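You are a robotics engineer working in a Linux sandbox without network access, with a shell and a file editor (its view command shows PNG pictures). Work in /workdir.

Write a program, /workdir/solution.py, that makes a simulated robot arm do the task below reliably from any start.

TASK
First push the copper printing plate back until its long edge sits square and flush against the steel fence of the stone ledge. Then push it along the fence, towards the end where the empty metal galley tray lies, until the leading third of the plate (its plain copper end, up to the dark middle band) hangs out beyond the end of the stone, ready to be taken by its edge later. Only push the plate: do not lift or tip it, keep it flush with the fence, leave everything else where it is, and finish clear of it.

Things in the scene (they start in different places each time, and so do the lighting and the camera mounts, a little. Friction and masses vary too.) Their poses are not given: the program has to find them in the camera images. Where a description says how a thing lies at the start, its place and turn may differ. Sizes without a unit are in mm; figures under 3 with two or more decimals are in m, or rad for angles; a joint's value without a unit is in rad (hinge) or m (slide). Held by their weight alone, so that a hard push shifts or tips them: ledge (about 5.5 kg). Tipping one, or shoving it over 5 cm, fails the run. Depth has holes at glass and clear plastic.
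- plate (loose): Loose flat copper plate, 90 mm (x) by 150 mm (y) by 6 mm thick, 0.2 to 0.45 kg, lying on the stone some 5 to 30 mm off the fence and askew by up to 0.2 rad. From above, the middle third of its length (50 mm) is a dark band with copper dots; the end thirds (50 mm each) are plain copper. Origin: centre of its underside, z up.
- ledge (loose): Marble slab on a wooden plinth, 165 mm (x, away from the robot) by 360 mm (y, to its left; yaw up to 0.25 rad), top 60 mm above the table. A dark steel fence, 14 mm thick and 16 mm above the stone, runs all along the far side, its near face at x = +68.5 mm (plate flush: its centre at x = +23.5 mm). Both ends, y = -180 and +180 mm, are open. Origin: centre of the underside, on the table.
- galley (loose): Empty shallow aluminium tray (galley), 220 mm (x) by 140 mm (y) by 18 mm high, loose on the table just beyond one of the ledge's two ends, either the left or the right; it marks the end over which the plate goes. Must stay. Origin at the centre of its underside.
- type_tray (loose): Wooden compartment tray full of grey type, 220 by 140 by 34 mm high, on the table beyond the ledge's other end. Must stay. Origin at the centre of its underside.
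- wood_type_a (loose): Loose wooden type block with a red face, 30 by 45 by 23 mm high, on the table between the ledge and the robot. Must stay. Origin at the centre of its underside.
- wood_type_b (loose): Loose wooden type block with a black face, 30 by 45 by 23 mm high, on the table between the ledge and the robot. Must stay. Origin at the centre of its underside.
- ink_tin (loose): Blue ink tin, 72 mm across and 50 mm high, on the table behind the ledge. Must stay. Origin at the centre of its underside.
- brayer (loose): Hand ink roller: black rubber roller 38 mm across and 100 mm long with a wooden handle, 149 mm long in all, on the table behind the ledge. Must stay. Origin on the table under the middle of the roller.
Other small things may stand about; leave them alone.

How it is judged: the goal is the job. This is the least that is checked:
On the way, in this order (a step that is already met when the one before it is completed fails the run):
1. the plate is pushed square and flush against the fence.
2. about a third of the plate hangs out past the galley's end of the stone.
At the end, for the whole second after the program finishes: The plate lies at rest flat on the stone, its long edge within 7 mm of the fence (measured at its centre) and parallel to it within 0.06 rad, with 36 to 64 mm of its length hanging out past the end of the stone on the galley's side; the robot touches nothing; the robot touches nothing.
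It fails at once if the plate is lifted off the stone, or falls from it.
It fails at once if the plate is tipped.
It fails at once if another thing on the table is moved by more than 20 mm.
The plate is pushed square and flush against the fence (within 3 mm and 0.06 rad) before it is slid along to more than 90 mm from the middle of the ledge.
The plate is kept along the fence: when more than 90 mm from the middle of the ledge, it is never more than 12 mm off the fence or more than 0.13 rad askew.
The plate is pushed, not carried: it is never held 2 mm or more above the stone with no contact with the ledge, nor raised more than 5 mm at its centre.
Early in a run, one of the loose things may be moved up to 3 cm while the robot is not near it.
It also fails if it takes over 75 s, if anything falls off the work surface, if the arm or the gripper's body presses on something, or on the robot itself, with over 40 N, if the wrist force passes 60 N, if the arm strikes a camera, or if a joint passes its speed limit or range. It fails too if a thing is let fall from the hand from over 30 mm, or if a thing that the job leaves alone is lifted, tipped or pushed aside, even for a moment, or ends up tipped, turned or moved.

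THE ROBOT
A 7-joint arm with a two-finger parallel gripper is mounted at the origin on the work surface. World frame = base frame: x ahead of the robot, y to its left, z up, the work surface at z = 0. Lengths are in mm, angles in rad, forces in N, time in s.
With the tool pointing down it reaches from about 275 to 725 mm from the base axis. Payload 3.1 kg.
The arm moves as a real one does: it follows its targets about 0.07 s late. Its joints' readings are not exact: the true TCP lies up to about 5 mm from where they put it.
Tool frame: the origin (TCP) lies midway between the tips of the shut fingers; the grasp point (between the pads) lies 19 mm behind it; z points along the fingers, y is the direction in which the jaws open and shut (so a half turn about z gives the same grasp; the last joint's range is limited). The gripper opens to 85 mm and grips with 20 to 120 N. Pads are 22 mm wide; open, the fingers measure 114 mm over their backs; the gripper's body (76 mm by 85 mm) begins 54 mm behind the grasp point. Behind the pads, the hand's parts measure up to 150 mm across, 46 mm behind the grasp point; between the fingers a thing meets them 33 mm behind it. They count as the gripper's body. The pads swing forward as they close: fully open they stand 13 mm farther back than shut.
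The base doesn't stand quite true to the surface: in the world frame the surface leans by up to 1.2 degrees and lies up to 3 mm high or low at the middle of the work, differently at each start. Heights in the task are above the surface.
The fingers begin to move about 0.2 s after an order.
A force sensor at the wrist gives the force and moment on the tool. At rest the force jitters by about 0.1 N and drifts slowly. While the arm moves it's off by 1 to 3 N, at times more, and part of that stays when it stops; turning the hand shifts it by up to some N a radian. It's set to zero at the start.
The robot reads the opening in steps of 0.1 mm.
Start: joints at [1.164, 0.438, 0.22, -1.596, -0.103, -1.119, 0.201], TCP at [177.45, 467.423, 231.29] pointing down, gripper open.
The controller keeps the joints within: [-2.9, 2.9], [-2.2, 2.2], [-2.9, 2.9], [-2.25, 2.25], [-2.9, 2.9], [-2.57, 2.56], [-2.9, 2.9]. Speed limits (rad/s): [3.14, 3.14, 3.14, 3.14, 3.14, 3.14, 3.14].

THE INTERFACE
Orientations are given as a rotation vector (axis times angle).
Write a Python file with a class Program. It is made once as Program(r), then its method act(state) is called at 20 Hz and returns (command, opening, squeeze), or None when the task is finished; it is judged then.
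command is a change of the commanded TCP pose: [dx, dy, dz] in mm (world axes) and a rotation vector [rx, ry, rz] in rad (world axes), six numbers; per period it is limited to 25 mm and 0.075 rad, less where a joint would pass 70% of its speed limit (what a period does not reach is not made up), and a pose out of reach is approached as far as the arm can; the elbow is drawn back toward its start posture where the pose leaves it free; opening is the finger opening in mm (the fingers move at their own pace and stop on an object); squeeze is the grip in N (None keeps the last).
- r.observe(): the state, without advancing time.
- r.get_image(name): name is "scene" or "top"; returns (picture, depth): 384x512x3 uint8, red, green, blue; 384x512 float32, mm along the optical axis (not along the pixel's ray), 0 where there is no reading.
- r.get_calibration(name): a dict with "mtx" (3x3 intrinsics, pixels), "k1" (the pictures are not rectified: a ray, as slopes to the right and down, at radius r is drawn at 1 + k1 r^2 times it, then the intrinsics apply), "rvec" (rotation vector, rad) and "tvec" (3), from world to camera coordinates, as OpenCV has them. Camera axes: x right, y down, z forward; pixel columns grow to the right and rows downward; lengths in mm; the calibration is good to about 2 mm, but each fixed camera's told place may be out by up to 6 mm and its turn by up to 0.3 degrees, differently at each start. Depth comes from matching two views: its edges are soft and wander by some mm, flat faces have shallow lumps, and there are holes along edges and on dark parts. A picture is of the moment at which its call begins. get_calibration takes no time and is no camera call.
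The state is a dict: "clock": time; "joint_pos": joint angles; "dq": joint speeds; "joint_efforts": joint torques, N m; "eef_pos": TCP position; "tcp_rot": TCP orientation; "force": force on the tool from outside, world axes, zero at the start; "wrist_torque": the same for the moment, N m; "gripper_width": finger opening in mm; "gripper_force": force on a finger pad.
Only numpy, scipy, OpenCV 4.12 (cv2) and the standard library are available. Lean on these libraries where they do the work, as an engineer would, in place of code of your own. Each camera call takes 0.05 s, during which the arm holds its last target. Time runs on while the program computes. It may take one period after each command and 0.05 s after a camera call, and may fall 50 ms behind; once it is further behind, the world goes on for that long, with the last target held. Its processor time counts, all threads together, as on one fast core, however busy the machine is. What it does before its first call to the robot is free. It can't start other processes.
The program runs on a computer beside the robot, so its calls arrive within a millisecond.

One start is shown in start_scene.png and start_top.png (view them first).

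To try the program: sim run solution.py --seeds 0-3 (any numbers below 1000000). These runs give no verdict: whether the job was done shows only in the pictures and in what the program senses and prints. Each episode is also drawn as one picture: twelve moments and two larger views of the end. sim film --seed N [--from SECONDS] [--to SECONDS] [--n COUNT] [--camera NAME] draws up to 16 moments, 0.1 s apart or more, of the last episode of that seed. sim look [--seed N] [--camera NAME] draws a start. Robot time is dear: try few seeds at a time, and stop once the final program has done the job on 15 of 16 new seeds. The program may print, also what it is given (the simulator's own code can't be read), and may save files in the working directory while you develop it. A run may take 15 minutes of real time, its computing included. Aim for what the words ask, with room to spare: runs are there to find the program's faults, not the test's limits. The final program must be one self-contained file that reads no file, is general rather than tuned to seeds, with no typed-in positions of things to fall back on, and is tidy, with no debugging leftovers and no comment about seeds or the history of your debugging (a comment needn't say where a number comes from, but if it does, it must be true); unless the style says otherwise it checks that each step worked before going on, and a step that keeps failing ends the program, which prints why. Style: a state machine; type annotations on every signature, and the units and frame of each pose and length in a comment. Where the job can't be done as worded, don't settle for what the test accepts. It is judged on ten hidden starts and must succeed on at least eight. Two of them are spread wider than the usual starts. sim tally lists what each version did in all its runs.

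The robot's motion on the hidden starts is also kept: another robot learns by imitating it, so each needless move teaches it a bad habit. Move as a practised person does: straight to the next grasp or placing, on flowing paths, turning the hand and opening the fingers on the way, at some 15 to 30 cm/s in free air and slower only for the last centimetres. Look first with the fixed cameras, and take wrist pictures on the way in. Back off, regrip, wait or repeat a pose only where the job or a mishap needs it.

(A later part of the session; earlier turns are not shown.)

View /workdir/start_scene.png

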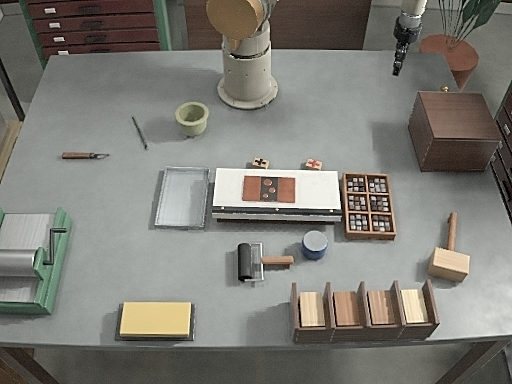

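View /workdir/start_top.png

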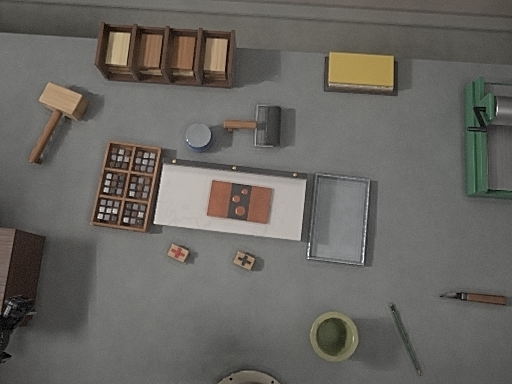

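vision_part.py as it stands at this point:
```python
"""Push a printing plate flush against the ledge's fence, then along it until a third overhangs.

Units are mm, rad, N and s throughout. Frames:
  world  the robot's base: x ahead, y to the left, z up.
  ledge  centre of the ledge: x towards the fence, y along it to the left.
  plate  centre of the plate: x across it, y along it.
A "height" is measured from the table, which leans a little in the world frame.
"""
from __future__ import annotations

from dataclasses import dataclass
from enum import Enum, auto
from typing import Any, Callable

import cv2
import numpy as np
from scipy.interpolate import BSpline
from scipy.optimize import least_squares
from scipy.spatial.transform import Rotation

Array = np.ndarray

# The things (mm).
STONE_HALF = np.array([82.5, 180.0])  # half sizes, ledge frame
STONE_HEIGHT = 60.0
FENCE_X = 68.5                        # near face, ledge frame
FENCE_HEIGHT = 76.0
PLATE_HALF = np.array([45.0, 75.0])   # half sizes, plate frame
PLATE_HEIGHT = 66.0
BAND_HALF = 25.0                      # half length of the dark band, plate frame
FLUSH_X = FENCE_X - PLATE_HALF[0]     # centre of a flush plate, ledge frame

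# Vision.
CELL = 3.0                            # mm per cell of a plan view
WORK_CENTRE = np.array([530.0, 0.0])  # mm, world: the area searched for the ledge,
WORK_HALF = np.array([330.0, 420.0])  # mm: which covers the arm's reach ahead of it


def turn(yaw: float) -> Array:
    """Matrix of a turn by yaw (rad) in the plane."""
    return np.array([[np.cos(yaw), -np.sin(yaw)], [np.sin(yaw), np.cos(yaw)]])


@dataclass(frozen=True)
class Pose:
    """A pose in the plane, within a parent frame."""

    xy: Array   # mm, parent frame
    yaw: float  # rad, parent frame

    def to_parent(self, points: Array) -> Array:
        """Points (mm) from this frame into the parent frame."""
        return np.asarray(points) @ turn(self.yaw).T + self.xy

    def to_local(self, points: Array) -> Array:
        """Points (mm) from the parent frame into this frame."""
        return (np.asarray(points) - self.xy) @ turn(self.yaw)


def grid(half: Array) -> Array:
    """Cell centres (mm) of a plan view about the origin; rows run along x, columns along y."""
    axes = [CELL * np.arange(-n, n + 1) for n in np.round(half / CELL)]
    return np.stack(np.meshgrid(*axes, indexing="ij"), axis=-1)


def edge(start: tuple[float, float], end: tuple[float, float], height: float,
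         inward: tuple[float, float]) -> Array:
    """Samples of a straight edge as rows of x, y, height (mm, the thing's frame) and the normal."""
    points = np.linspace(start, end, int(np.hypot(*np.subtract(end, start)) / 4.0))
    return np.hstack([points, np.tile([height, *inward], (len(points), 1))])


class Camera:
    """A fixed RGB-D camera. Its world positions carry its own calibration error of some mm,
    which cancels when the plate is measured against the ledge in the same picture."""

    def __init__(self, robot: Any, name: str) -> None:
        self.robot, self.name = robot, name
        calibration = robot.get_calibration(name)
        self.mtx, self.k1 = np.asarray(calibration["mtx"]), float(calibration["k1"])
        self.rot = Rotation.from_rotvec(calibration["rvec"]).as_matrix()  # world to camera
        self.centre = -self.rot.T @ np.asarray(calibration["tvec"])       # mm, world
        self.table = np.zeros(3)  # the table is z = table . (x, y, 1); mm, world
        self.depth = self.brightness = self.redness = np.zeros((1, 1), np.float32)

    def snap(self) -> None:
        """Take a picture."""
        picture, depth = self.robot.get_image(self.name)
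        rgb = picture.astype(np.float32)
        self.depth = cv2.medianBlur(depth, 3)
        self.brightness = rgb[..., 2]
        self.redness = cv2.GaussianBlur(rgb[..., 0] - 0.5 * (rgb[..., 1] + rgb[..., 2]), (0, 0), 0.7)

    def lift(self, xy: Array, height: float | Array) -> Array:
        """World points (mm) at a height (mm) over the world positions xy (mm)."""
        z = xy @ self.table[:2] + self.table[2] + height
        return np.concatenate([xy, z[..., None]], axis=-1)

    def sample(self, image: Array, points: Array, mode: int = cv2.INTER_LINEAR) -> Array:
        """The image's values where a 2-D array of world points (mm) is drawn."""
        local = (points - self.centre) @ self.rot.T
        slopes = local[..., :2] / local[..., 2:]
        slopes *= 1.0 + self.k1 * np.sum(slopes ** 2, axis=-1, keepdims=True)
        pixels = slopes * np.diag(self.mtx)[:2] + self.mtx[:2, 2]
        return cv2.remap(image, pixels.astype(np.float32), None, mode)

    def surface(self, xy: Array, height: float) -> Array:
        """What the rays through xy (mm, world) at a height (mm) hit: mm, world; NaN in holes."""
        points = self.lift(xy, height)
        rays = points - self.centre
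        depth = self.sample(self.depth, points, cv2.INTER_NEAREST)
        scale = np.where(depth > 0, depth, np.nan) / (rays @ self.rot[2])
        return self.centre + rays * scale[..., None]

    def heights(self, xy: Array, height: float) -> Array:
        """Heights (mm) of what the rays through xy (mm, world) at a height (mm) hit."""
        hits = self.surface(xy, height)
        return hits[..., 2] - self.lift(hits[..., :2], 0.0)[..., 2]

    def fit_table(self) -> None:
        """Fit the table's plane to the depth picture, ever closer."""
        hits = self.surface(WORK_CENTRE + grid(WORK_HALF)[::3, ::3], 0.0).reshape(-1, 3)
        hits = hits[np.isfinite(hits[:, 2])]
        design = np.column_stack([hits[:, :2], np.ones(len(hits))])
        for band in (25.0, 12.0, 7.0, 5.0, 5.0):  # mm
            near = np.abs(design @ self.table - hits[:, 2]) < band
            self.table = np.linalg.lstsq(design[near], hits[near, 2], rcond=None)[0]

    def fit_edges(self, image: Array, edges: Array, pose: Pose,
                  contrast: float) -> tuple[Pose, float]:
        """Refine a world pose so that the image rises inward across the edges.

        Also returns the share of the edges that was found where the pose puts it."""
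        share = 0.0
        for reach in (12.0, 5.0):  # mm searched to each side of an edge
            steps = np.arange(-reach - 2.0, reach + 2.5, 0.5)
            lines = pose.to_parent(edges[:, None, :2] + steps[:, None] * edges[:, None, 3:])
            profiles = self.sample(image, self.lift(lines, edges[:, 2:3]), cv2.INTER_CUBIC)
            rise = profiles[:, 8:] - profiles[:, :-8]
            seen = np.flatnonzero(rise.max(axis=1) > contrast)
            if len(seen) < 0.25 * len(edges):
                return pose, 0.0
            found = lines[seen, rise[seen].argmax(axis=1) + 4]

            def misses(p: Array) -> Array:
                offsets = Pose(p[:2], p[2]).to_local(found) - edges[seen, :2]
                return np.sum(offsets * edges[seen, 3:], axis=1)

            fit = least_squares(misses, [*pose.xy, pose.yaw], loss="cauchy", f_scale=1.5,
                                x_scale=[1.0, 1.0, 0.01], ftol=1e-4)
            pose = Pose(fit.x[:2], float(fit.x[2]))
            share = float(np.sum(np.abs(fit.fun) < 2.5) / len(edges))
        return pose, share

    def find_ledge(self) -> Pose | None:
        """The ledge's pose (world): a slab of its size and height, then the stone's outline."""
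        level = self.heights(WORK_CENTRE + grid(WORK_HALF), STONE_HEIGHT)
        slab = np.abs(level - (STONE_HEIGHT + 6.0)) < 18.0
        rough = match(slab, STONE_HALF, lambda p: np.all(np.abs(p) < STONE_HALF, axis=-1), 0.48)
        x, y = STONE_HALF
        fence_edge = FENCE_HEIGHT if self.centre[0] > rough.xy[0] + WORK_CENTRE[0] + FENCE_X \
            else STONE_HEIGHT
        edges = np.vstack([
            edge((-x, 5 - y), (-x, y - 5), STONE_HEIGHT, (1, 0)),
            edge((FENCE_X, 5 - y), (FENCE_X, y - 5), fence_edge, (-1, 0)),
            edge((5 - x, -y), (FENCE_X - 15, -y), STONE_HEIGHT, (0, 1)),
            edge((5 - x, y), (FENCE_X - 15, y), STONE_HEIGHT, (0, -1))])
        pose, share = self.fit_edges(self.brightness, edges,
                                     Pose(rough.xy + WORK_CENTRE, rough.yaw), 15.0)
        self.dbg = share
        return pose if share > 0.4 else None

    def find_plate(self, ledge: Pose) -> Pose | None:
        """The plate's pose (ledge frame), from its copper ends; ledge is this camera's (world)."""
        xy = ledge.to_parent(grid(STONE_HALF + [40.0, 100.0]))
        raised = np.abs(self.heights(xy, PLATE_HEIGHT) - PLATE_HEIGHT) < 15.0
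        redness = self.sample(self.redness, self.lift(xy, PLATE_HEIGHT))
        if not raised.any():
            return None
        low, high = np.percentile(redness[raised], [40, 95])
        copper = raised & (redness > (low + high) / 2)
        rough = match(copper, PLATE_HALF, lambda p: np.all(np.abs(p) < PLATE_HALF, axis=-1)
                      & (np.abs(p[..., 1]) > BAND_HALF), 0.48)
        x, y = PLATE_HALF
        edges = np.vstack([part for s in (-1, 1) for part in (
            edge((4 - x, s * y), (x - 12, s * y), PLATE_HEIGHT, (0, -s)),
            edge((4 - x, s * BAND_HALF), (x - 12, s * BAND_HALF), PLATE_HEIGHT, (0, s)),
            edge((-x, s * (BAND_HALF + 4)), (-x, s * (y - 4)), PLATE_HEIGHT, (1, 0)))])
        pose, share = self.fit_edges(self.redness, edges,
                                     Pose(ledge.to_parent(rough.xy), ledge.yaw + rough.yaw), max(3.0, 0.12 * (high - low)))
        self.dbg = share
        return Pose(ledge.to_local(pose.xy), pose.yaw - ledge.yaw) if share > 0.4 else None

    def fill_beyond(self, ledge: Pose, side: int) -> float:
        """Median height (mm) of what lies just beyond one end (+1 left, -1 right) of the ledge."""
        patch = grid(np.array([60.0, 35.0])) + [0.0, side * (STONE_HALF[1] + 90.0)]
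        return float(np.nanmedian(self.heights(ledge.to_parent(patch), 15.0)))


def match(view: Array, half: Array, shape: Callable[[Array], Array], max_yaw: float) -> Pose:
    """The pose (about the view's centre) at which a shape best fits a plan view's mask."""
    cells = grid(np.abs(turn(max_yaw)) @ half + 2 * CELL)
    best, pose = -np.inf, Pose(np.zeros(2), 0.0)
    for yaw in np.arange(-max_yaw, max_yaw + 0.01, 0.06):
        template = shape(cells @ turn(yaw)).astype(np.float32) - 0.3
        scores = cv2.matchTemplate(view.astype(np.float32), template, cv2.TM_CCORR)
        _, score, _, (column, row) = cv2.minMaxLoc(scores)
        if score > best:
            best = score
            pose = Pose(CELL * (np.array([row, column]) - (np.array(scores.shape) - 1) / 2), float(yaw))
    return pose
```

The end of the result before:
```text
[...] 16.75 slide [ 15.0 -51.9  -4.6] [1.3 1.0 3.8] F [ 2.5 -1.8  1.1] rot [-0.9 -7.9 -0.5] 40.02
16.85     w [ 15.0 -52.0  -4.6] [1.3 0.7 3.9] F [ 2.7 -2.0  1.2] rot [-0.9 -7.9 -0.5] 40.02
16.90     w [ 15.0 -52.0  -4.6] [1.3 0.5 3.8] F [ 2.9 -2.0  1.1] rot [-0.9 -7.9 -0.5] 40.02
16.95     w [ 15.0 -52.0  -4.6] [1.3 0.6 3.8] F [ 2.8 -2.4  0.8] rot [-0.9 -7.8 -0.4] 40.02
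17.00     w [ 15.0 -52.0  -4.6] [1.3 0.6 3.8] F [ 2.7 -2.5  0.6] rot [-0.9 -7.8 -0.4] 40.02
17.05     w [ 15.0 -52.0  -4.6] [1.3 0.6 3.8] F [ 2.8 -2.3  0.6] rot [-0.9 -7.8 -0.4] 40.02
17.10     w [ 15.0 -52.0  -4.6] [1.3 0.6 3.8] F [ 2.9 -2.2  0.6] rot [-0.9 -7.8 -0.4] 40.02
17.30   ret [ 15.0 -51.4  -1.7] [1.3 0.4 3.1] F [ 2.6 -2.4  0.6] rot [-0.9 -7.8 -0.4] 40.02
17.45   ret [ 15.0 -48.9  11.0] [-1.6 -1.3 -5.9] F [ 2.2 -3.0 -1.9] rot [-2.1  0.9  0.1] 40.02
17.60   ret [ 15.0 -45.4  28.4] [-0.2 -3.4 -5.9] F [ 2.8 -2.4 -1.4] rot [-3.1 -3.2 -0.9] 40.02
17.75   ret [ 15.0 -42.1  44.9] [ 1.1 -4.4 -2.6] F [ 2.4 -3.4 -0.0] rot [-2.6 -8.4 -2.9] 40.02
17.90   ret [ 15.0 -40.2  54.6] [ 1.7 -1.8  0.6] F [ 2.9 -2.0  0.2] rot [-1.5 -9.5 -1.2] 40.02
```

```bash
cd /workdir; cat > l2.py <<'E'
exec(open('l1.py').read().split('for i,')[0])
import cv2
np.set_printoptions(precision=2)
class Rb:
    def get_calibration(s,n): return cal
    def get_image(s,n): return s.im
r=Rb(); c=Camera(r,'scene'); c.table=tab; out=[]
for tag,st,sc,tp in pics:
    r.im=sc; c.snap(); l=c.find_ledge(); s1=c.dbg; p=c.find_plate(l)
    print(tag,st['clock'],l,s1,p,c.dbg,loc(st['eef_pos']))
    out.append(cv2.resize(sc[0][120:260,130:400,::-1],None,fx=3,fy=3,interpolation=cv2.INTER_CUBIC))
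out.append(cv2.resize(tp[0][120:260,130:400,::-1],None,fx=3,fy=3,interpolation=cv2.INTER_CUBIC))
cv2.imwrite('x.png',np.vstack([np.hstack(out[i:i+2]) for i in (0,2,4)]))
E
python3 l2.py
```

View /workdir/x.png

```text
w 3.95 Pose(xy=array([570.91,  17.08]), yaw=0.1128625268274428) 0.8277310924369747 Pose(xy=array([-2.69, 73.42]), yaw=0.11663521362077392) 0.9565217391304348 [-69.31  74.26  14.85]
w 9.95 Pose(xy=array([570.77,  17.00]), yaw=0.1119473839964521) 0.8235294117647058 Pose(xy=array([23.74, 67.72]), yaw=-0.0013744177802196278) 0.9565217391304348 [-28.00  73.87  -1.26]
round 11.9 Pose(xy=array([570.60,  16.93]), yaw=0.11351078080231174) 0.8739495798319328 Pose(xy=array([23.62, 67.86]), yaw=0.0007912384138625689) 0.9782608695652174 [ 16.15 193.59   0.43]
w 17.15 Pose(xy=array([570.73,  17.08]), yaw=0.11192605925329939) 0.819327731092437 Pose(xy=array([  22.89, -152.20]), yaw=0.012390076870839206) 0.8260869565217391 [ 16.32 -51.44  -0.78]
ret 18.0 Pose(xy=array([570.80,  17.10]), yaw=0.11201194546937689) 0.7941176470588235 Pose(xy=array([  22.54, -152.09]), yaw=0.012627136553091223) 0.967391304347826 [ 16.95 -40.38  59.08]
```

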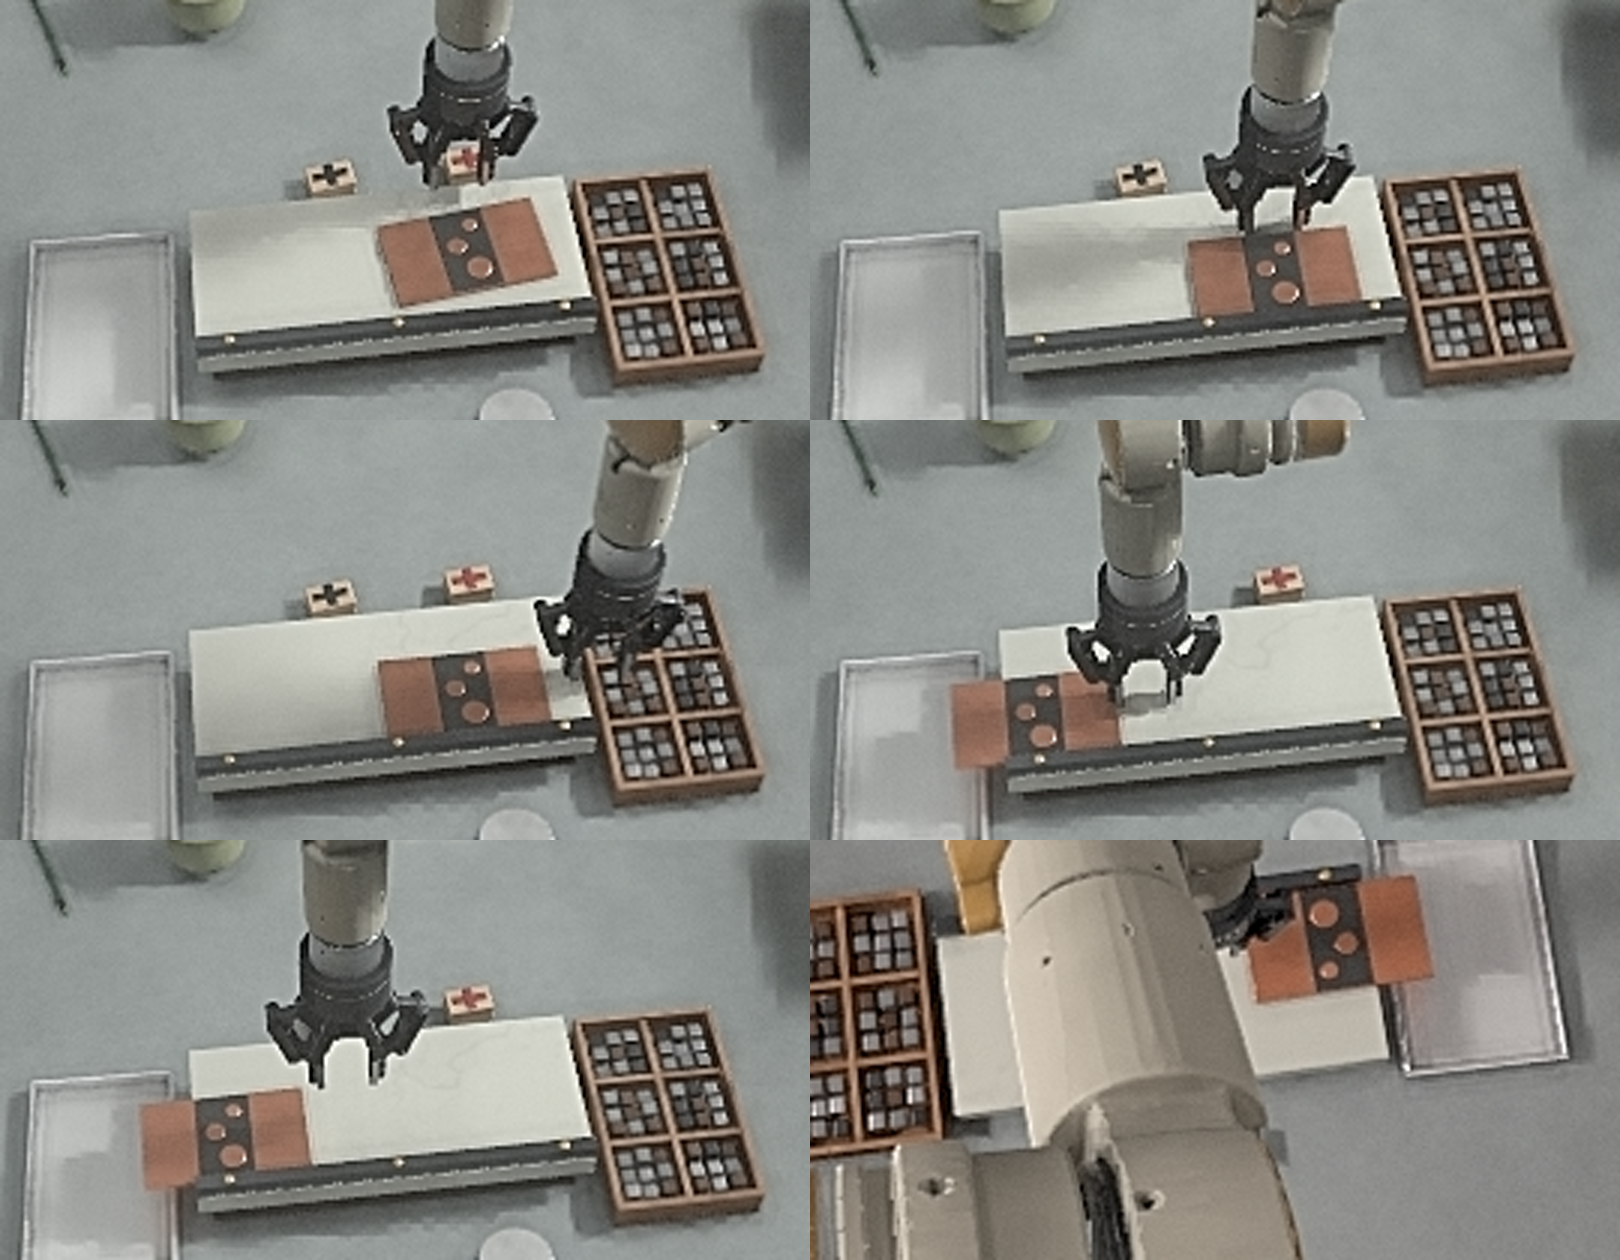

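```bash
cd /workdir; cat > solution.py <<'E'
"""Push a printing plate flush against the ledge's fence, then along it until a third overhangs.

The hand points down with its fingers half open. It finds the stone's height by touch, squares
the plate with both fingertips until it feels the fence, swings behind the plate's trailing end
and slides it with the back of one finger. The cameras check each step.

Units are mm, rad, N and s throughout. Frames:
  world  the robot's base: x ahead, y to the left, z up.
  ledge  the ledge's centre: x towards the fence, y along it to the left, z up from the stone.
  plate  the plate's centre: x across it, y along it.
A "height" is measured from the table, which leans a little in the world frame.
"""

from collections import deque
from enum import Enum, auto
from typing import Any, Callable, NamedTuple, Optional

import cv2
import numpy as np
from numpy.typing import ArrayLike
from scipy.interpolate import BPoly
from scipy.optimize import least_squares
from scipy.spatial.transform import Rotation

Array = np.ndarray

# The things.
STONE_HALF = np.array([82.5, 180.0])  # mm, half sizes along the ledge's x and y
STONE_HEIGHT = 60.0                   # mm
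FENCE_X = 68.5                        # mm, ledge frame: the fence's near face
FENCE_HEIGHT = 76.0                   # mm
PLATE_HALF = np.array([45.0, 75.0])   # mm, half sizes along the plate's x and y
PLATE_HEIGHT = 66.0                   # mm, of its top when it lies on the stone
BAND_HALF = 25.0                      # mm, half the dark band along the plate's y
FLUSH_X = FENCE_X - PLATE_HALF[0]     # mm, ledge frame: centre of a flush plate
GOAL_Y = STONE_HALF[1] - BAND_HALF    # mm, ledge frame: |y| of its centre with a third hanging out

# The robot.
PERIOD = 0.05                                    # s
START_TCP = np.array([177.45, 467.423, 231.29])  # mm, world: the controller's first target
MAX_TURN = 0.07                                  # rad per period
OPENING = 40.0                                   # mm between the pads, throughout
PAD_HALF = 11.0                                  # mm, tool x: TCP to the side of a pad
FINGER_BACK = OPENING / 2 + 7.0                  # mm, tool y: TCP to the back of a fingertip
TIP_SETBACK = 1.5                                # mm, tool z: fingertips behind the TCP

# Speeds (mm/s) and their limits.
TRAVEL_SPEED, CROSS_SPEED, SLIDE_SPEED, SQUARE_SPEED = 280.0, 200.0, 90.0, 55.0
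LINK_SPEED = 35.0      # where one move flows into the next
CREEP_SPEED = 13.0     # where a contact is expected
ACCELERATION = 700.0   # mm/s^2
CREEP_TAPER = 5.0      # mm/s more per mm that is left before a creep

# Pushing.
HOVER = 1.7            # mm, fingertips above the stone
CLEARANCE = 13.0       # mm, fingers to the plate when they come down
CREEP_BEFORE = 8.0     # mm, a creep starts this far before the expected contact
CREEP_BEYOND = 15.0    # mm, and gives up this far beyond it
BACK_OFF = 8.0         # mm, level retreat before rising, lest friction lift the plate
PUSH_POINT = 28.0      # mm from the plate's near edge: off centre, so its nose hugs the fence
FENCE_LEAN = 0.012     # rad, the slide's heading into the fence
TOUCH_FORCE, FENCE_FORCE, RUB_FORCE, JAM_FORCE = 3.5, 5.5, 5.0, 18.0  # N

# Checks.
GAP_TOLERANCE = 2.5        # mm, plate to fence
SKEW_TOLERANCE = 0.04      # rad
OVERHANG_TOLERANCE = 9.0   # mm
MAX_ATTEMPTS = 4

# Vision.
CELL = 3.0                            # mm per cell of a plan view
WORK_CENTRE = np.array([530.0, 0.0])  # mm, world: centre of the area searched for the ledge
WORK_HALF = np.array([330.0, 480.0])  # mm, its half sizes along the world's x and y
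MAX_YAW = 0.48                        # rad, largest turn searched for


def turn(yaw: float) -> Array:
    """Matrix of a turn by yaw (rad) in the plane."""
    return np.array([[np.cos(yaw), -np.sin(yaw)], [np.sin(yaw), np.cos(yaw)]])


class Pose(NamedTuple):
    """A pose in the plane, within a parent frame."""

    xy: Array   # mm, parent frame
    yaw: float  # rad, parent frame

    def to_parent(self, points: ArrayLike) -> Array:
        """Points (mm) from this frame into the parent frame."""
        return np.asarray(points) @ turn(self.yaw).T + self.xy

    def to_local(self, points: ArrayLike) -> Array:
        """Points (mm) from the parent frame into this frame."""
        return (np.asarray(points) - self.xy) @ turn(self.yaw)


def mean_pose(poses: list[Pose]) -> Pose:
    """The mean of nearly equal poses in one frame."""
    return Pose(np.mean([p.xy for p in poses], axis=0), float(np.mean([p.yaw for p in poses])))


def grid(half: ArrayLike) -> Array:
    """Cell centres (mm) of a plan view of these half sizes (mm); rows run along x."""
    axes = [CELL * np.arange(-n, n + 1) for n in np.round(np.asarray(half) / CELL)]
    return np.stack(np.meshgrid(*axes, indexing="ij"), axis=-1)


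def match(mask: Array, half: Array, gap: float = 0.0) -> Pose:
    """The pose (about a plan view's centre) at which a rectangle best fits the view's mask.

    The rectangle has these half sizes (mm) and is empty where |y| < gap (mm)."""
    cells = grid(np.abs(turn(MAX_YAW)) @ half + 2 * CELL)
    best, pose = -np.inf, Pose(np.zeros(2), 0.0)
    for yaw in np.linspace(-MAX_YAW, MAX_YAW, 15):
        x, y = np.moveaxis(np.abs(cells @ turn(yaw)), -1, 0)
        template = ((x < half[0]) & (y < half[1]) & (y >= gap)).astype(np.float32) - 0.3
        scores = cv2.matchTemplate(mask.astype(np.float32), template, cv2.TM_CCORR)
        _, score, _, (column, row) = cv2.minMaxLoc(scores)
        if score > best:
            middle = (np.array(scores.shape) - 1) / 2
            best, pose = score, Pose(CELL * ([row, column] - middle), float(yaw))
    return pose


def edge(start: ArrayLike, end: ArrayLike, height: float, inward: tuple[float, float]) -> Array:
    """Samples of a straight edge: rows of x, y (mm, the thing's frame), height (mm), normal."""
    points = np.linspace(start, end, int(np.hypot(*np.subtract(end, start)) / 4.0))
    return np.hstack([points, np.tile([height, *inward], (len(points), 1))])


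class Camera:
    """A fixed RGB-D camera. Its world positions carry its calibration error of some mm, which
    cancels when the plate is measured against the ledge in the same picture."""

    def __init__(self, robot: Any, name: str) -> None:
        self.robot, self.name = robot, name
        calibration = robot.get_calibration(name)
        self.mtx, self.k1 = np.asarray(calibration["mtx"]), float(calibration["k1"])
        self.rot = Rotation.from_rotvec(calibration["rvec"]).as_matrix()  # world to camera
        self.centre = -self.rot.T @ np.asarray(calibration["tvec"])       # mm, world
        self.table = np.zeros(3)  # the table is at z = table . (x, y, 1); mm, world
        self.bias = np.zeros(3)   # mm, mm, rad, world: its ledge pose less all cameras' mean
        self.depth = self.brightness = self.redness = np.zeros((1, 1), np.float32)

    def snap(self) -> None:
        """Take a picture."""
        picture, depth = self.robot.get_image(self.name)
        red, green, blue = cv2.split(picture.astype(np.float32))
        self.depth = cv2.medianBlur(depth, 3)
        self.brightness = green
        self.redness = cv2.GaussianBlur(red - (green + blue) / 2, (0, 0), 0.7)

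    def lift(self, xy: Array, height: ArrayLike) -> Array:
        """World points (mm) at a height (mm) over the world positions xy (mm)."""
        z = xy @ self.table[:2] + self.table[2] + height
        return np.concatenate([xy, z[..., None]], axis=-1)

    def sample(self, image: Array, points: Array, mode: int = cv2.INTER_CUBIC) -> Array:
        """The image's values where a 2-D array of world points (mm) is drawn."""
        local = (points - self.centre) @ self.rot.T
        slopes = local[..., :2] / local[..., 2:]
        slopes *= 1.0 + self.k1 * np.sum(slopes ** 2, axis=-1, keepdims=True)
        pixels = slopes * np.diag(self.mtx)[:2] + self.mtx[:2, 2]
        return cv2.remap(image, pixels.astype(np.float32), None, mode)

    def surface(self, xy: Array, height: float) -> Array:
        """What the rays through xy (mm, world) at a height (mm) hit: mm, world; NaN in holes."""
        points = self.lift(xy, height)
        rays = points - self.centre
        depth = self.sample(self.depth, points, cv2.INTER_NEAREST)
        scale = np.where(depth > 0, depth, np.nan) / (rays @ self.rot[2])
        return self.centre + rays * scale[..., None]

    def heights(self, xy: Array, height: float) -> Array:
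        """Heights (mm) of what the rays through xy (mm, world) at a height (mm) hit."""
        hits = self.surface(xy, height)
        return hits[..., 2] - self.lift(hits[..., :2], 0.0)[..., 2]

    def fit_table(self) -> None:
        """Fit the table's plane to the depth picture, within an ever narrower band."""
        hits = self.surface(WORK_CENTRE + grid(WORK_HALF)[::3, ::3], 0.0).reshape(-1, 3)
        hits = hits[np.isfinite(hits[:, 2])]
        design = np.column_stack([hits[:, :2], np.ones(len(hits))])
        for band in (25.0, 12.0, 7.0, 5.0, 5.0):  # mm
            near = np.abs(design @ self.table - hits[:, 2]) < band
            self.table = np.linalg.lstsq(design[near], hits[near, 2], rcond=None)[0]

    def fit_edges(self, image: Array, edges: Array, pose: Pose, contrast: float) -> Optional[Pose]:
        """Refine a world pose so that the image rises inward across the edges, if enough do."""
        for reach in (12.0, 5.0):  # mm searched to each side of an edge
            steps = np.arange(-reach - 2.0, reach + 2.5, 0.5)
            lines = pose.to_parent(edges[:, None, :2] + steps[:, None] * edges[:, None, 3:])
            profiles = self.sample(image, self.lift(lines, edges[:, 2:3]))
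            rise = profiles[:, 8:] - profiles[:, :-8]
            seen = np.flatnonzero(rise.max(axis=1) > contrast)
            if len(seen) < 0.4 * len(edges):
                return None
            found = lines[seen, rise[seen].argmax(axis=1) + 4]  # mm, world

            def misses(p: Array) -> Array:
                """Distances (mm) of the found points from the edges at the world pose p."""
                offsets = Pose(p[:2], p[2]).to_local(found) - edges[seen, :2]
                return np.sum(offsets * edges[seen, 3:], axis=1)

            fit = least_squares(misses, [*pose.xy, pose.yaw], loss="cauchy", f_scale=1.5,
                                x_scale=[1.0, 1.0, 0.01], ftol=1e-4)
            pose = Pose(fit.x[:2], float(fit.x[2]))
        return pose if np.sum(np.abs(fit.fun) < 2.5) > 0.4 * len(edges) else None

    def find_ledge(self) -> Optional[Pose]:
        """The ledge's pose (world): a slab of its size and height, then the stone's outline."""
        heights = self.heights(WORK_CENTRE + grid(WORK_HALF), STONE_HEIGHT)
        slab = match(np.abs(heights - PLATE_HEIGHT) < 18.0, STONE_HALF)
        rough = Pose(slab.xy + WORK_CENTRE, slab.yaw)
        # Seen from behind, the fence's top edge bounds the stone; from the front, its foot.
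        behind = rough.to_local(self.centre[:2])[0] > FENCE_X
        x, y = STONE_HALF
        edges = np.vstack([
            edge((-x, 5 - y), (-x, y - 5), STONE_HEIGHT, (1, 0)),
            edge((FENCE_X, 5 - y), (FENCE_X, y - 5),
                 FENCE_HEIGHT if behind else STONE_HEIGHT, (-1, 0)),
            edge((5 - x, -y), (FENCE_X - 15, -y), STONE_HEIGHT, (0, 1)),
            edge((5 - x, y), (FENCE_X - 15, y), STONE_HEIGHT, (0, -1))])
        return self.fit_edges(self.brightness, edges, rough, 15.0)

    def find_plate(self, ledge: Pose) -> Optional[Pose]:
        """The plate's pose (ledge frame) from its copper ends, given this camera's ledge pose."""
        xy = ledge.to_parent(grid(STONE_HALF + [40.0, 100.0]))  # mm, world
        raised = np.abs(self.heights(xy, PLATE_HEIGHT) - PLATE_HEIGHT) < 15.0
        if not raised.any():
            return None
        redness = self.sample(self.redness, self.lift(xy, PLATE_HEIGHT))
        stone, copper = np.percentile(redness[raised], [40, 95])
        rough = match(raised & (redness > (stone + copper) / 2), PLATE_HALF, BAND_HALF)
        # The far long edge is left out: the fence can hide it.
        x, y = PLATE_HALF
        edges = np.vstack([part for s in (-1, 1) for part in (
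            edge((4 - x, s * y), (x - 12, s * y), PLATE_HEIGHT, (0, -s)),
            edge((4 - x, s * BAND_HALF), (x - 12, s * BAND_HALF), PLATE_HEIGHT, (0, s)),
            edge((-x, s * (BAND_HALF + 4)), (-x, s * (y - 4)), PLATE_HEIGHT, (1, 0)))])
        pose = self.fit_edges(self.redness, edges,
                              Pose(ledge.to_parent(rough.xy), ledge.yaw + rough.yaw),
                              max(3.0, 0.12 * (copper - stone)))
        return None if pose is None else Pose(ledge.to_local(pose.xy), pose.yaw - ledge.yaw)

    def locate(self) -> Optional[tuple[Pose, Pose]]:
        """The ledge's pose (world) and the plate's (ledge frame) in the last picture."""
        ledge = self.find_ledge()
        plate = None if ledge is None else self.find_plate(ledge)
        return None if plate is None else (ledge, plate)

    def fill_beyond(self, ledge: Pose, side: int) -> float:
        """Median height (mm) of what lies just beyond the ledge's left (+1) or right (-1) end."""
        patch = grid([60.0, 35.0]) + [0.0, side * (STONE_HALF[1] + 90.0)]  # mm, ledge frame
        return float(np.nanmedian(self.heights(ledge.to_parent(patch), 15.0)))


class Mover:
    """Leads the commanded TCP pose along smooth paths, keeping its speed from one to the next."""

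    def __init__(self, rot: Rotation) -> None:
        self.point = START_TCP.copy()       # mm, world: the present point of the path
        self.commanded = START_TCP.copy()   # mm, world: the sum of all commands
        self.commanded_rot = rot            # world
        self.speed = 0.0                    # mm/s
        self.follow([self.point], rot, 0.0)

    def follow(self, controls: ArrayLike, rot: Rotation, speed: float,
               end_speed: float = CREEP_SPEED, creep_to: Optional[Array] = None) -> None:
        """Start a Bezier curve through control points (mm, world), turning to rot (world).

        Speeds are in mm/s. A straight creep to creep_to (mm, world) may follow the curve."""
        curve = BPoly(np.vstack([self.point, controls])[:, None], [0.0, 1.0])
        u = np.linspace(0.0, 1.0, 300)
        self.points, velocity = curve(u), curve(u, 1)
        if creep_to is not None:
            self.points = np.vstack([self.points, creep_to])
        steps = np.linalg.norm(np.diff(self.points, axis=0), axis=1)
        self.lengths = np.concatenate([[0.0], np.cumsum(steps + 1e-9)])  # mm along the path
        self.curve_lengths = self.lengths[:len(u)]
        left = self.curve_lengths[-1] - self.curve_lengths

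        bend = np.linalg.norm(np.cross(velocity, curve(u, 2)), axis=1) + 1e-9
        radius = np.linalg.norm(velocity, axis=1) ** 3 / bend  # mm
        limits = np.minimum(speed, np.maximum(np.sqrt(ACCELERATION * radius), LINK_SPEED))
        if creep_to is not None:
            limits = np.minimum(limits, end_speed + CREEP_TAPER * left)
        limits[-1] = end_speed
        braking = np.minimum.accumulate((limits ** 2 - 2 * ACCELERATION * left)[::-1])[::-1]
        self.limits = np.sqrt(np.maximum(braking + 2 * ACCELERATION * left, end_speed ** 2 / 4))

        self.travelled = 0.0  # mm
        self.start_rot = self.commanded_rot
        self.turn = (rot * self.start_rot.inv()).as_rotvec()  # rad, world

    @property
    def remaining(self) -> float:
        """Length (mm) of the path that is left."""
        return float(self.lengths[-1] - self.travelled)

    def step(self, trim: float) -> Array:
        """The next period's command (mm and rad, world), trim (mm) above the path."""
        ahead = self.travelled + self.speed * PERIOD / 2
        self.speed = min(self.speed + ACCELERATION * PERIOD,
                         float(np.interp(ahead, self.curve_lengths, self.limits)))
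        self.travelled = min(self.travelled + self.speed * PERIOD, self.lengths[-1])
        self.point = np.array([np.interp(self.travelled, self.lengths, c) for c in self.points.T])
        shift = self.point + [0.0, 0.0, trim] - self.commanded
        self.commanded = self.commanded + shift

        u = min(1.0, self.travelled / (0.9 * self.curve_lengths[-1]))
        rot = Rotation.from_rotvec(u * u * (3 - 2 * u) * self.turn) * self.start_rot
        twist = (rot * self.commanded_rot.inv()).as_rotvec()
        twist *= MAX_TURN / max(MAX_TURN, np.linalg.norm(twist))
        self.commanded_rot = Rotation.from_rotvec(twist) * self.commanded_rot
        return np.concatenate([shift, twist])


class Step(Enum):
    LOOK = auto()       # find the ledge, the plate and the galley's end
    APPROACH = auto()   # fly to the strip of stone in front of the plate
    TOUCH = auto()      # sink until the fingertips feel the stone
    SQUARE = auto()     # push the plate until the fence is felt
    RELEASE = auto()    # ease off the plate and see that it is flush
    CROSS = auto()      # swing behind its trailing end
    SLIDE = auto()      # push it along the fence and see how far it has to go
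    FINISH = auto()     # push it the rest of the way
    WITHDRAW = auto()   # move clear and see the result; start over after a fault
    END = auto()


class Program:
    """The state machine. Each step's method runs once a period and returns the next step."""

    def __init__(self, r: Any) -> None:
        self.cameras = [Camera(r, "scene"), Camera(r, "top")]  # the arm hides less from the first
        self.mover = Mover(Rotation.from_rotvec(r.observe()["tcp_rot"]))
        self.step = Step.LOOK
        self.steps: dict[Step, Callable[[], Step]] = {
            Step.LOOK: self.look, Step.APPROACH: self.approach, Step.TOUCH: self.touch,
            Step.SQUARE: self.square, Step.RELEASE: self.release, Step.CROSS: self.cross,
            Step.SLIDE: self.slide, Step.FINISH: self.finish, Step.WITHDRAW: self.withdraw}
        self.attempts = 1
        self.fault = ""

        self.ledge = Pose(np.zeros(2), 0.0)  # world
        self.plate = Pose(np.zeros(2), 0.0)  # ledge frame
        self.side = 1                        # sign of the ledge's y at the galley's end
        self.stone = np.zeros(3)    # the TCP touches the stone at z = stone . (x, y, 1); mm, world
        self.spot = np.zeros(2)     # mm, ledge frame: where the TCP comes down
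        self.spot_shift = 0.0       # mm, ledge x: correction to it after a missed landing
        self.fence_x = 0.0          # mm, ledge frame: the TCP's x when the plate met the fence
        self.goal = np.zeros(3)     # mm, ledge frame: the TCP at the end of the slide
        self.dip = self.rise = 0.0  # mm, world z: trims that keep the fingertips skimming

        self.tcp = np.zeros(3)      # mm, ledge frame
        self.forces: deque[Array] = deque(maxlen=8)  # N, world: the latest readings
        self.tare = np.zeros(3)     # N, world: the reading with nothing touched

    def act(self, state: dict[str, Any]) -> Optional[tuple[Array, float, None]]:
        """One period: the change of the TCP's pose (mm, rad, world) and the opening (mm)."""
        self.tcp = self.to_ledge(state["eef_pos"])
        self.forces.append(np.asarray(state["force"]))
        self.step = self.steps[self.step]()
        if self.step is Step.END:
            return None
        return self.mover.step(self.skim()), OPENING, None

    # Frames and senses.

    def to_world(self, points: ArrayLike) -> Array:
        """TCP positions (mm) from the ledge frame into the world frame."""
        points = np.asarray(points)
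        xy = self.ledge.to_parent(points[..., :2])
        z = xy @ self.stone[:2] + self.stone[2] + points[..., 2]
        return np.concatenate([xy, z[..., None]], axis=-1)

    def to_ledge(self, point: Array) -> Array:
        """A TCP position (mm) from the world frame into the ledge frame."""
        z = point[2] - point[:2] @ self.stone[:2] - self.stone[2]
        return np.append(self.ledge.to_local(point[:2]), z)

    def hand_rot(self, yaw: float = 0.0) -> Rotation:
        """The tool (world) upright on the stone, its jaws yaw (rad) off the fence's direction."""
        lean = Rotation.from_rotvec([self.stone[1], -self.stone[0], 0.0])
        return lean * Rotation.from_euler("xz", [np.pi, self.ledge.yaw + yaw])

    def load(self) -> Array:
        """The force on the fingers (N, ledge axes)."""
        force = self.forces[-1] - self.tare
        return np.append(force[:2] @ turn(self.ledge.yaw), force[2])

    def see(self) -> Optional[tuple[Pose, Pose]]:
        """The ledge's pose (world) and the plate's (ledge frame) from a new picture."""
        for camera in self.cameras:
            camera.snap()
            seen = camera.locate()
            if seen is not None:
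                ledge, plate = seen
                return Pose(ledge.xy - camera.bias[:2], ledge.yaw - camera.bias[2]), plate
        return None

    def is_flush(self, slack: float = 1.0) -> bool:
        """Whether the plate, as last seen, is at the fence within slack times the tolerances."""
        return bool(FLUSH_X - self.plate.xy[0] < slack * GAP_TOLERANCE
                    and abs(self.plate.yaw) < slack * SKEW_TOLERANCE)

    def to_go(self) -> float:
        """How far (mm, along the fence) the plate, as last seen, has yet to slide."""
        return float(GOAL_Y - self.side * self.plate.xy[1])

    def skim(self) -> float:
        """Trim (mm, world z) that holds the fingertips just above the stone during a push.

        A sticking joint can lift them by some mm; a misjudged lean makes them rub."""
        self.dip *= 0.7
        if self.step in (Step.SQUARE, Step.SLIDE, Step.FINISH):
            self.dip += 0.5 * np.clip(self.tcp[2] - HOVER - self.rise, 0.0, 3.0)
        if self.step in (Step.SLIDE, Step.FINISH) and self.load()[2] > RUB_FORCE:
            self.rise = min(self.rise + 0.1, 2.0)
        return float(self.rise - self.dip)

    # Plans. Each starts a move and returns the step that watches over it.

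    def plan_approach(self) -> Step:
        """Come down in line with the plate, between its near edge and the stone's."""
        edge_x = self.plate.to_parent([-PLATE_HALF[0], 0.0])[0]  # mm, ledge frame
        room = edge_x + STONE_HALF[0] + FINGER_BACK * abs(self.plate.yaw)  # mm
        standoff = PAD_HALF + np.clip(room / 2, 6.0, CLEARANCE) - self.spot_shift  # mm
        self.spot = self.plate.to_parent([-PLATE_HALF[0] - standoff, 0.0])
        z = self.to_ledge(self.mover.point)[2]
        self.mover.follow(self.to_world([[*self.spot, z], [*self.spot, CREEP_BEFORE]]),
                          self.hand_rot(self.plate.yaw), TRAVEL_SPEED,
                          creep_to=self.to_world([*self.spot, -CREEP_BEYOND]))
        return Step.APPROACH

    def plan_square(self) -> Step:
        """Push to the fence while turning square to it, never towards an end of the stone."""
        y = min(self.plate.to_parent([-PLATE_HALF[0], 0.0])[1], self.plate.xy[1], key=abs)
        x = FLUSH_X - PLATE_HALF[0] - PAD_HALF  # mm, ledge frame: the TCP at a flush plate
        start = self.to_ledge(self.mover.point)
        self.mover.point = self.to_world([*start[:2], HOVER])
        slow_x = max(x - CREEP_BEFORE, start[0] + 5.0)
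        self.mover.follow(self.to_world([[slow_x, y, HOVER]]), self.hand_rot(), SQUARE_SPEED,
                          creep_to=self.to_world([x + CREEP_BEYOND, y, HOVER]))
        self.plate = Pose(np.array([FLUSH_X, y]), 0.0)
        return Step.SQUARE

    def plan_release(self) -> Step:
        """Draw back from the plate's near edge."""
        self.fence_x = float(self.tcp[0])
        self.mover.point = self.to_world([self.fence_x - 1.0, self.tcp[1], HOVER])
        self.mover.follow(self.to_world([[self.fence_x - BACK_OFF, self.tcp[1], HOVER + 2.0]]),
                          self.hand_rot(), SQUARE_SPEED, LINK_SPEED)
        return Step.RELEASE

    def plan_cross(self) -> Step:
        """Arc over the plate's corner and level out behind its trailing end."""
        s = self.side
        from_x, from_y, _ = self.to_ledge(self.mover.point)
        x = self.fence_x + PAD_HALF + PUSH_POINT
        y = self.plate.xy[1] - s * (PLATE_HALF[1] + FINGER_BACK + CLEARANCE)
        controls = [[from_x - 6.0, from_y - s * 10.0, 28.0],  # mm, ledge frame
                    [from_x, (from_y + y) / 2, 32.0],
                    [x, y - s * 12.0, 45.0],
                    [x, y - s * 12.0, HOVER],
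                    [x, y, HOVER]]
        self.mover.follow(self.to_world(controls), self.hand_rot(), CROSS_SPEED, LINK_SPEED)
        travel = CLEARANCE + self.to_go()  # mm
        self.goal = np.array([x + FENCE_LEAN * travel, y + s * travel, HOVER])
        return Step.CROSS

    def plan_slide(self, step: Step) -> Step:
        """Push along the fence to the goal."""
        self.mover.follow(self.to_world([self.goal]), self.hand_rot(), SLIDE_SPEED)
        return step

    def plan_withdraw(self, fault: str = "") -> Step:
        """Back off against the last push's direction, then rise clear."""
        self.fault = fault
        along = self.step in (Step.SLIDE, Step.FINISH)
        back = np.array([0.0, -self.side, 0.0] if along else [-1.0, 0.0, 0.0])  # ledge frame
        start = self.to_ledge(self.mover.point)
        if self.step in (Step.APPROACH, Step.TOUCH, Step.CROSS):
            controls = [start + [0.0, 0.0, 70.0]]
        else:
            controls = [start + 1.5 * BACK_OFF * back, start + 3 * BACK_OFF * back,
                        start + 4 * BACK_OFF * back + [0.0, 0.0, 70.0]]
        self.mover.speed = 0.0
        self.mover.follow(self.to_world(controls), self.mover.commanded_rot, CROSS_SPEED)
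        return Step.WITHDRAW

    def retry(self, fault: str, plan: Callable[[], Step]) -> Step:
        """Try again with a plan, or give up."""
        if self.attempts >= MAX_ATTEMPTS:
            print(f"Giving up after {self.attempts} attempts: {fault}.")
            return Step.END
        print(f"Trying again: {fault}.")
        self.attempts += 1
        return plan()

    # Steps.

    def look(self) -> Step:
        """Average both cameras' views; the galley is the lower thing beyond the ledge's ends."""
        views = []
        for camera in self.cameras:
            camera.snap()
            camera.fit_table()
            seen = camera.locate()
            if seen is not None:
                views.append((camera, *seen))
        if not views:
            return self.retry("the ledge and plate were not found", lambda: Step.LOOK)
        lower_left = np.mean([camera.fill_beyond(ledge, -1) - camera.fill_beyond(ledge, 1)
                              for camera, ledge, _ in views])  # mm
        if not abs(lower_left) > 5.0:
            return self.retry("the galley's end could not be told", lambda: Step.LOOK)
        self.side = int(np.sign(lower_left))
        self.ledge = mean_pose([ledge for _, ledge, _ in views])
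        self.plate = mean_pose([plate for _, _, plate in views])
        for camera, ledge, _ in views:
            camera.bias = np.append(ledge.xy - self.ledge.xy, ledge.yaw - self.ledge.yaw)
        table = np.mean([camera.table for camera in self.cameras], axis=0)
        self.stone = table + [0.0, 0.0, STONE_HEIGHT - TIP_SETBACK]
        return self.plan_approach()

    def approach(self) -> Step:
        """Look again once near, in case the plate or the ledge has been moved meanwhile."""
        if np.linalg.norm(self.forces[-1] - np.median(self.forces, axis=0)) > JAM_FORCE:
            return self.plan_withdraw("the hand met something on its way")
        if self.mover.remaining > CREEP_BEYOND + 45.0:
            return Step.APPROACH
        seen = self.see()
        if seen is not None:
            ledge, plate = seen
            corners = PLATE_HALF * [[-1, -1], [-1, 1]]  # mm, plate frame
            moved = (ledge.to_parent(plate.to_parent(corners))
                     - self.ledge.to_parent(self.plate.to_parent(corners)))  # mm, world
            if max(np.abs(moved).max(), np.abs(ledge.xy - self.ledge.xy).max()) > 3.0:
                self.ledge, self.plate = seen
                self.plan_approach()
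        return Step.TOUCH

    def touch(self) -> Step:
        """The first jump in the upward force gives the stone's level."""
        self.tare = np.median(self.forces, axis=0)
        if self.load()[2] > TOUCH_FORCE and self.tcp[2] < CREEP_BEYOND:
            self.stone[2] += self.tcp[2]
            self.tcp[2] = self.rise = 0.0
            return self.plan_square()
        if self.mover.remaining <= 0.0:
            self.spot_shift += 6.0
            return self.plan_withdraw("the fingers missed the stone")
        return Step.TOUCH

    def square(self) -> Step:
        """The fence is met when the push stiffens near where it should."""
        resistance = -self.load()[0]
        flush_x = FLUSH_X - PLATE_HALF[0] - PAD_HALF  # mm, ledge frame: the TCP at a flush plate
        if self.tcp[0] > max(flush_x - CREEP_BEYOND, self.spot[0] + 5.0):
            if resistance > FENCE_FORCE:
                return self.plan_release()
        elif resistance > 1.5 * JAM_FORCE:
            return self.plan_withdraw("the push jammed short of the fence")
        if self.mover.remaining <= 0.0:
            self.spot_shift -= 6.0
            return self.plan_withdraw("the fence was not felt")
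        return Step.SQUARE

    def release(self) -> Step:
        """Go on only with a flush plate; if it is hidden, the felt fence stands for that."""
        if self.mover.remaining > 0.0:
            return Step.RELEASE
        seen = self.see()
        if seen is not None:
            self.plate = seen[1]
        if not self.is_flush():
            return self.plan_withdraw("the plate did not come flush")
        return self.plan_cross()

    def cross(self) -> Step:
        """Flow into the slide unless the fingers come down on something."""
        if self.mover.travelled > 30.0 and np.linalg.norm(self.load()) > 1.5 * JAM_FORCE:
            return self.plan_withdraw("the fingers met something behind the plate")
        return Step.CROSS if self.mover.remaining > 0.0 else self.plan_slide(Step.SLIDE)

    def slide(self) -> Step:
        """Near the end, set the goal by where the plate is seen against the ledge."""
        if np.linalg.norm(self.load()[:2]) > JAM_FORCE:
            return self.plan_withdraw("the slide jammed")
        if self.mover.remaining > 30.0:
            return Step.SLIDE
        seen = self.see()
        if seen is None:
            return Step.FINISH
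        self.plate = seen[1]
        goal_y = self.tcp[1] + self.side * self.to_go()  # mm, ledge frame
        if abs(goal_y - self.goal[1]) > CREEP_BEYOND + 5.0:
            return self.plan_withdraw("the finger lost the plate")
        if not self.is_flush(slack=2.0):
            return self.plan_withdraw("the plate left the fence")
        self.goal[1] = goal_y
        return self.plan_slide(Step.FINISH)

    def finish(self) -> Step:
        """Push until the arm, which lags its target, has arrived."""
        if np.linalg.norm(self.load()[:2]) > JAM_FORCE:
            return self.plan_withdraw("the slide jammed")
        if self.mover.remaining > 0.0 or self.side * (self.goal[1] - self.tcp[1]) > 3.0:
            return Step.FINISH
        return self.plan_withdraw()

    def withdraw(self) -> Step:
        """Once clear, judge the result from a new picture."""
        if self.mover.remaining > 0.0:
            return Step.WITHDRAW
        seen = self.see()
        if seen is None:
            return self.retry("the plate could not be seen", lambda: Step.WITHDRAW)
        self.ledge, self.plate = seen
        overhang = GOAL_Y - self.to_go() + PLATE_HALF[1] - STONE_HALF[1]  # mm
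        result = (f"the plate is {FLUSH_X - self.plate.xy[0]:.1f} mm off the fence, "
                  f"{self.plate.yaw:.3f} rad askew and hangs out by {overhang:.1f} mm")
        if self.to_go() < -OVERHANG_TOLERANCE:
            print(f"Stopping, as it is too far out to push again: {result}.")
            return Step.END
        if self.to_go() < OVERHANG_TOLERANCE and self.is_flush(slack=1.3):
            print(f"Done: {result}.")
            return Step.END
        return self.retry(self.fault or result, self.plan_approach)
E
cat > mkdev.py <<'E'
import sys
extra=open(sys.argv[1]).read() if len(sys.argv)>1 else ''
open('dev.py','w').write(open('solution.py').read()+'''
import pickle,time,os
_P=Program
class Program(_P):
    def __init__(s,r):
        s.pics=[]; s.log=[]; s.seen=[]; s.r=r
        class W:
            def observe(_): return r.observe()
            def get_calibration(_,n): return r.get_calibration(n)
            def get_image(_,n):
                im=r.get_image(n); s.pics.append((n,s.step.name,s.clock,im)); return im
        _P.__init__(s,W())
    def see(s):
        o=_P.see(s); s.seen.append((s.step.name,s.clock,None if o is None else (tuple(o[0]),tuple(o[1])),s.tcp.copy())); return o
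    def act(s,st):
        s.clock=st['clock']; t=time.process_time(); prev=s.step.name
        c=_P.act(s,st)
        s.log.append(dict(t=s.clock,step=s.step.name,prev=prev,tcp=s.to_ledge(st['eef_pos']),ref=s.to_ledge(s.mover.point),load=s.load(),dip=s.dip,rise=s.rise,stone=s.stone.copy(),st=st,cmd=None if c is None else c[0],cpu=time.process_time()-t,ledge=tuple(s.ledge),plate=tuple(s.plate),fence_x=s.fence_x,spot=s.spot.copy(),side=s.side,goal=s.goal.copy()))
        if c is None:
            cal={n:s.r.get_calibration(n) for n in('top','scene')}
            name='%d'%int(abs(cal['top']['tvec'][0])*1000)
            pickle.dump(dict(log=s.log,pics=s.pics,seen=s.seen,cal=cal,tables=[c.table for c in s.cameras],bias=[c.bias for c in s.cameras]),open('/workdir/runs/%s.pkl'%name,'wb')); print('id',name)
        return c
'''+extra)
E
cat > show.py <<'E'
import pickle,sys,glob,os,numpy as np
np.set_printoptions(precision=1,suppress=True,floatmode='fixed',linewidth=200)
def summary(f):
    d=pickle.load(open(f,'rb')); L=d['log']; l0=L[0]
    sel=lambda *n:[l for l in L if l['step'] in n]
    sq=sel('SQUARE'); sl=sel('SLIDE','FINISH')
    s='%s L %s %.2f P %s %.2f s%+d T %.1f'%(os.path.basename(f)[:-4],l0['ledge'][0],l0['ledge'][1],l0['plate'][0],l0['plate'][1],l0['side'],L[-1]['t'])
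    if sq and sl:
        dz=sq[0]['stone'][2]-l0['stone'][2]; xy=l0['ledge'][0]; zs=[t@np.r_[xy,1] for t in d['tables']]
        fx=sel('RELEASE'); fin=sel('FINISH')
        late=[l for l in sl if abs(l['tcp'][1]-sl[0]['tcp'][1])>8]; sq2=[l for l in sq if l['tcp'][0]-sq[0]['tcp'][0]>6]
        s+=' | dz %.1f (sc-top %.1f) dx %.1f dy %.1f | Ftouch %.0f Ffence %.0f cross %.0f slideFz %.1f Fxy %.1f wdFz %.1f| hsq %.1f..%.1f hsl %.1f..%.1f rise %.1f cpu %.0f'%(dz,zs[0]-zs[1],fx[0]['fence_x']+32.5,(fin[0]['goal'][1]-sl[0]['goal'][1])*l0['side'] if fin else np.nan,
          max(l['load'][2] for l in sq[:10]),max(-l['load'][0] for l in fx),max(np.linalg.norm(l['load']) for l in sel('CROSS')),max(l['load'][2] for l in sl),max(np.hypot(*l['load'][:2]) for l in sl),max(l['load'][2] for l in sel('WITHDRAW')),
          min(l['tcp'][2] for l in sq2),max(l['tcp'][2] for l in sq2),min(l['tcp'][2] for l in late),max(l['tcp'][2] for l in late),sl[-1]['rise'],1000*max(l['cpu'] for l in L[1:]))
    print(s)
    print('      '+' '.join('%s:%s'%(n[:4],'None' if o is None else '(%.1f %.1f %.3f; ledge moved %.1f)'%(*o[1][0],o[1][1],np.hypot(*(o[0][0]-l0['ledge'][0])))) for n,t,o,tcp in d['seen']))
if sys.argv[1]=='-n':
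    for f in sorted(glob.glob('runs/*.pkl'),key=os.path.getmtime)[-int(sys.argv[2]):]: summary(f)
else:
    d=pickle.load(open('runs/%s.pkl'%sys.argv[1],'rb')); t0=float(sys.argv[2]) if len(sys.argv)>2 else 0; t1=float(sys.argv[3]) if len(sys.argv)>3 else 99
    for l in d['log']:
        if t0<=l['t']<=t1: print('%.2f %-8s'%(l['t'],l['step']),'ref',l['ref'],'tcp',l['tcp'],'F',l['load'],'dip %.1f rise %.1f'%(l['dip'],l['rise']),'v %.0f'%(0 if l['cmd'] is None else 20*np.linalg.norm(l['cmd'][:3])))
E
mkdir -p runs; python3 mkdev.py; sim run dev.py --seeds 0-1; python3 show.py -n 2; python3 show.py 9729 1.8
```

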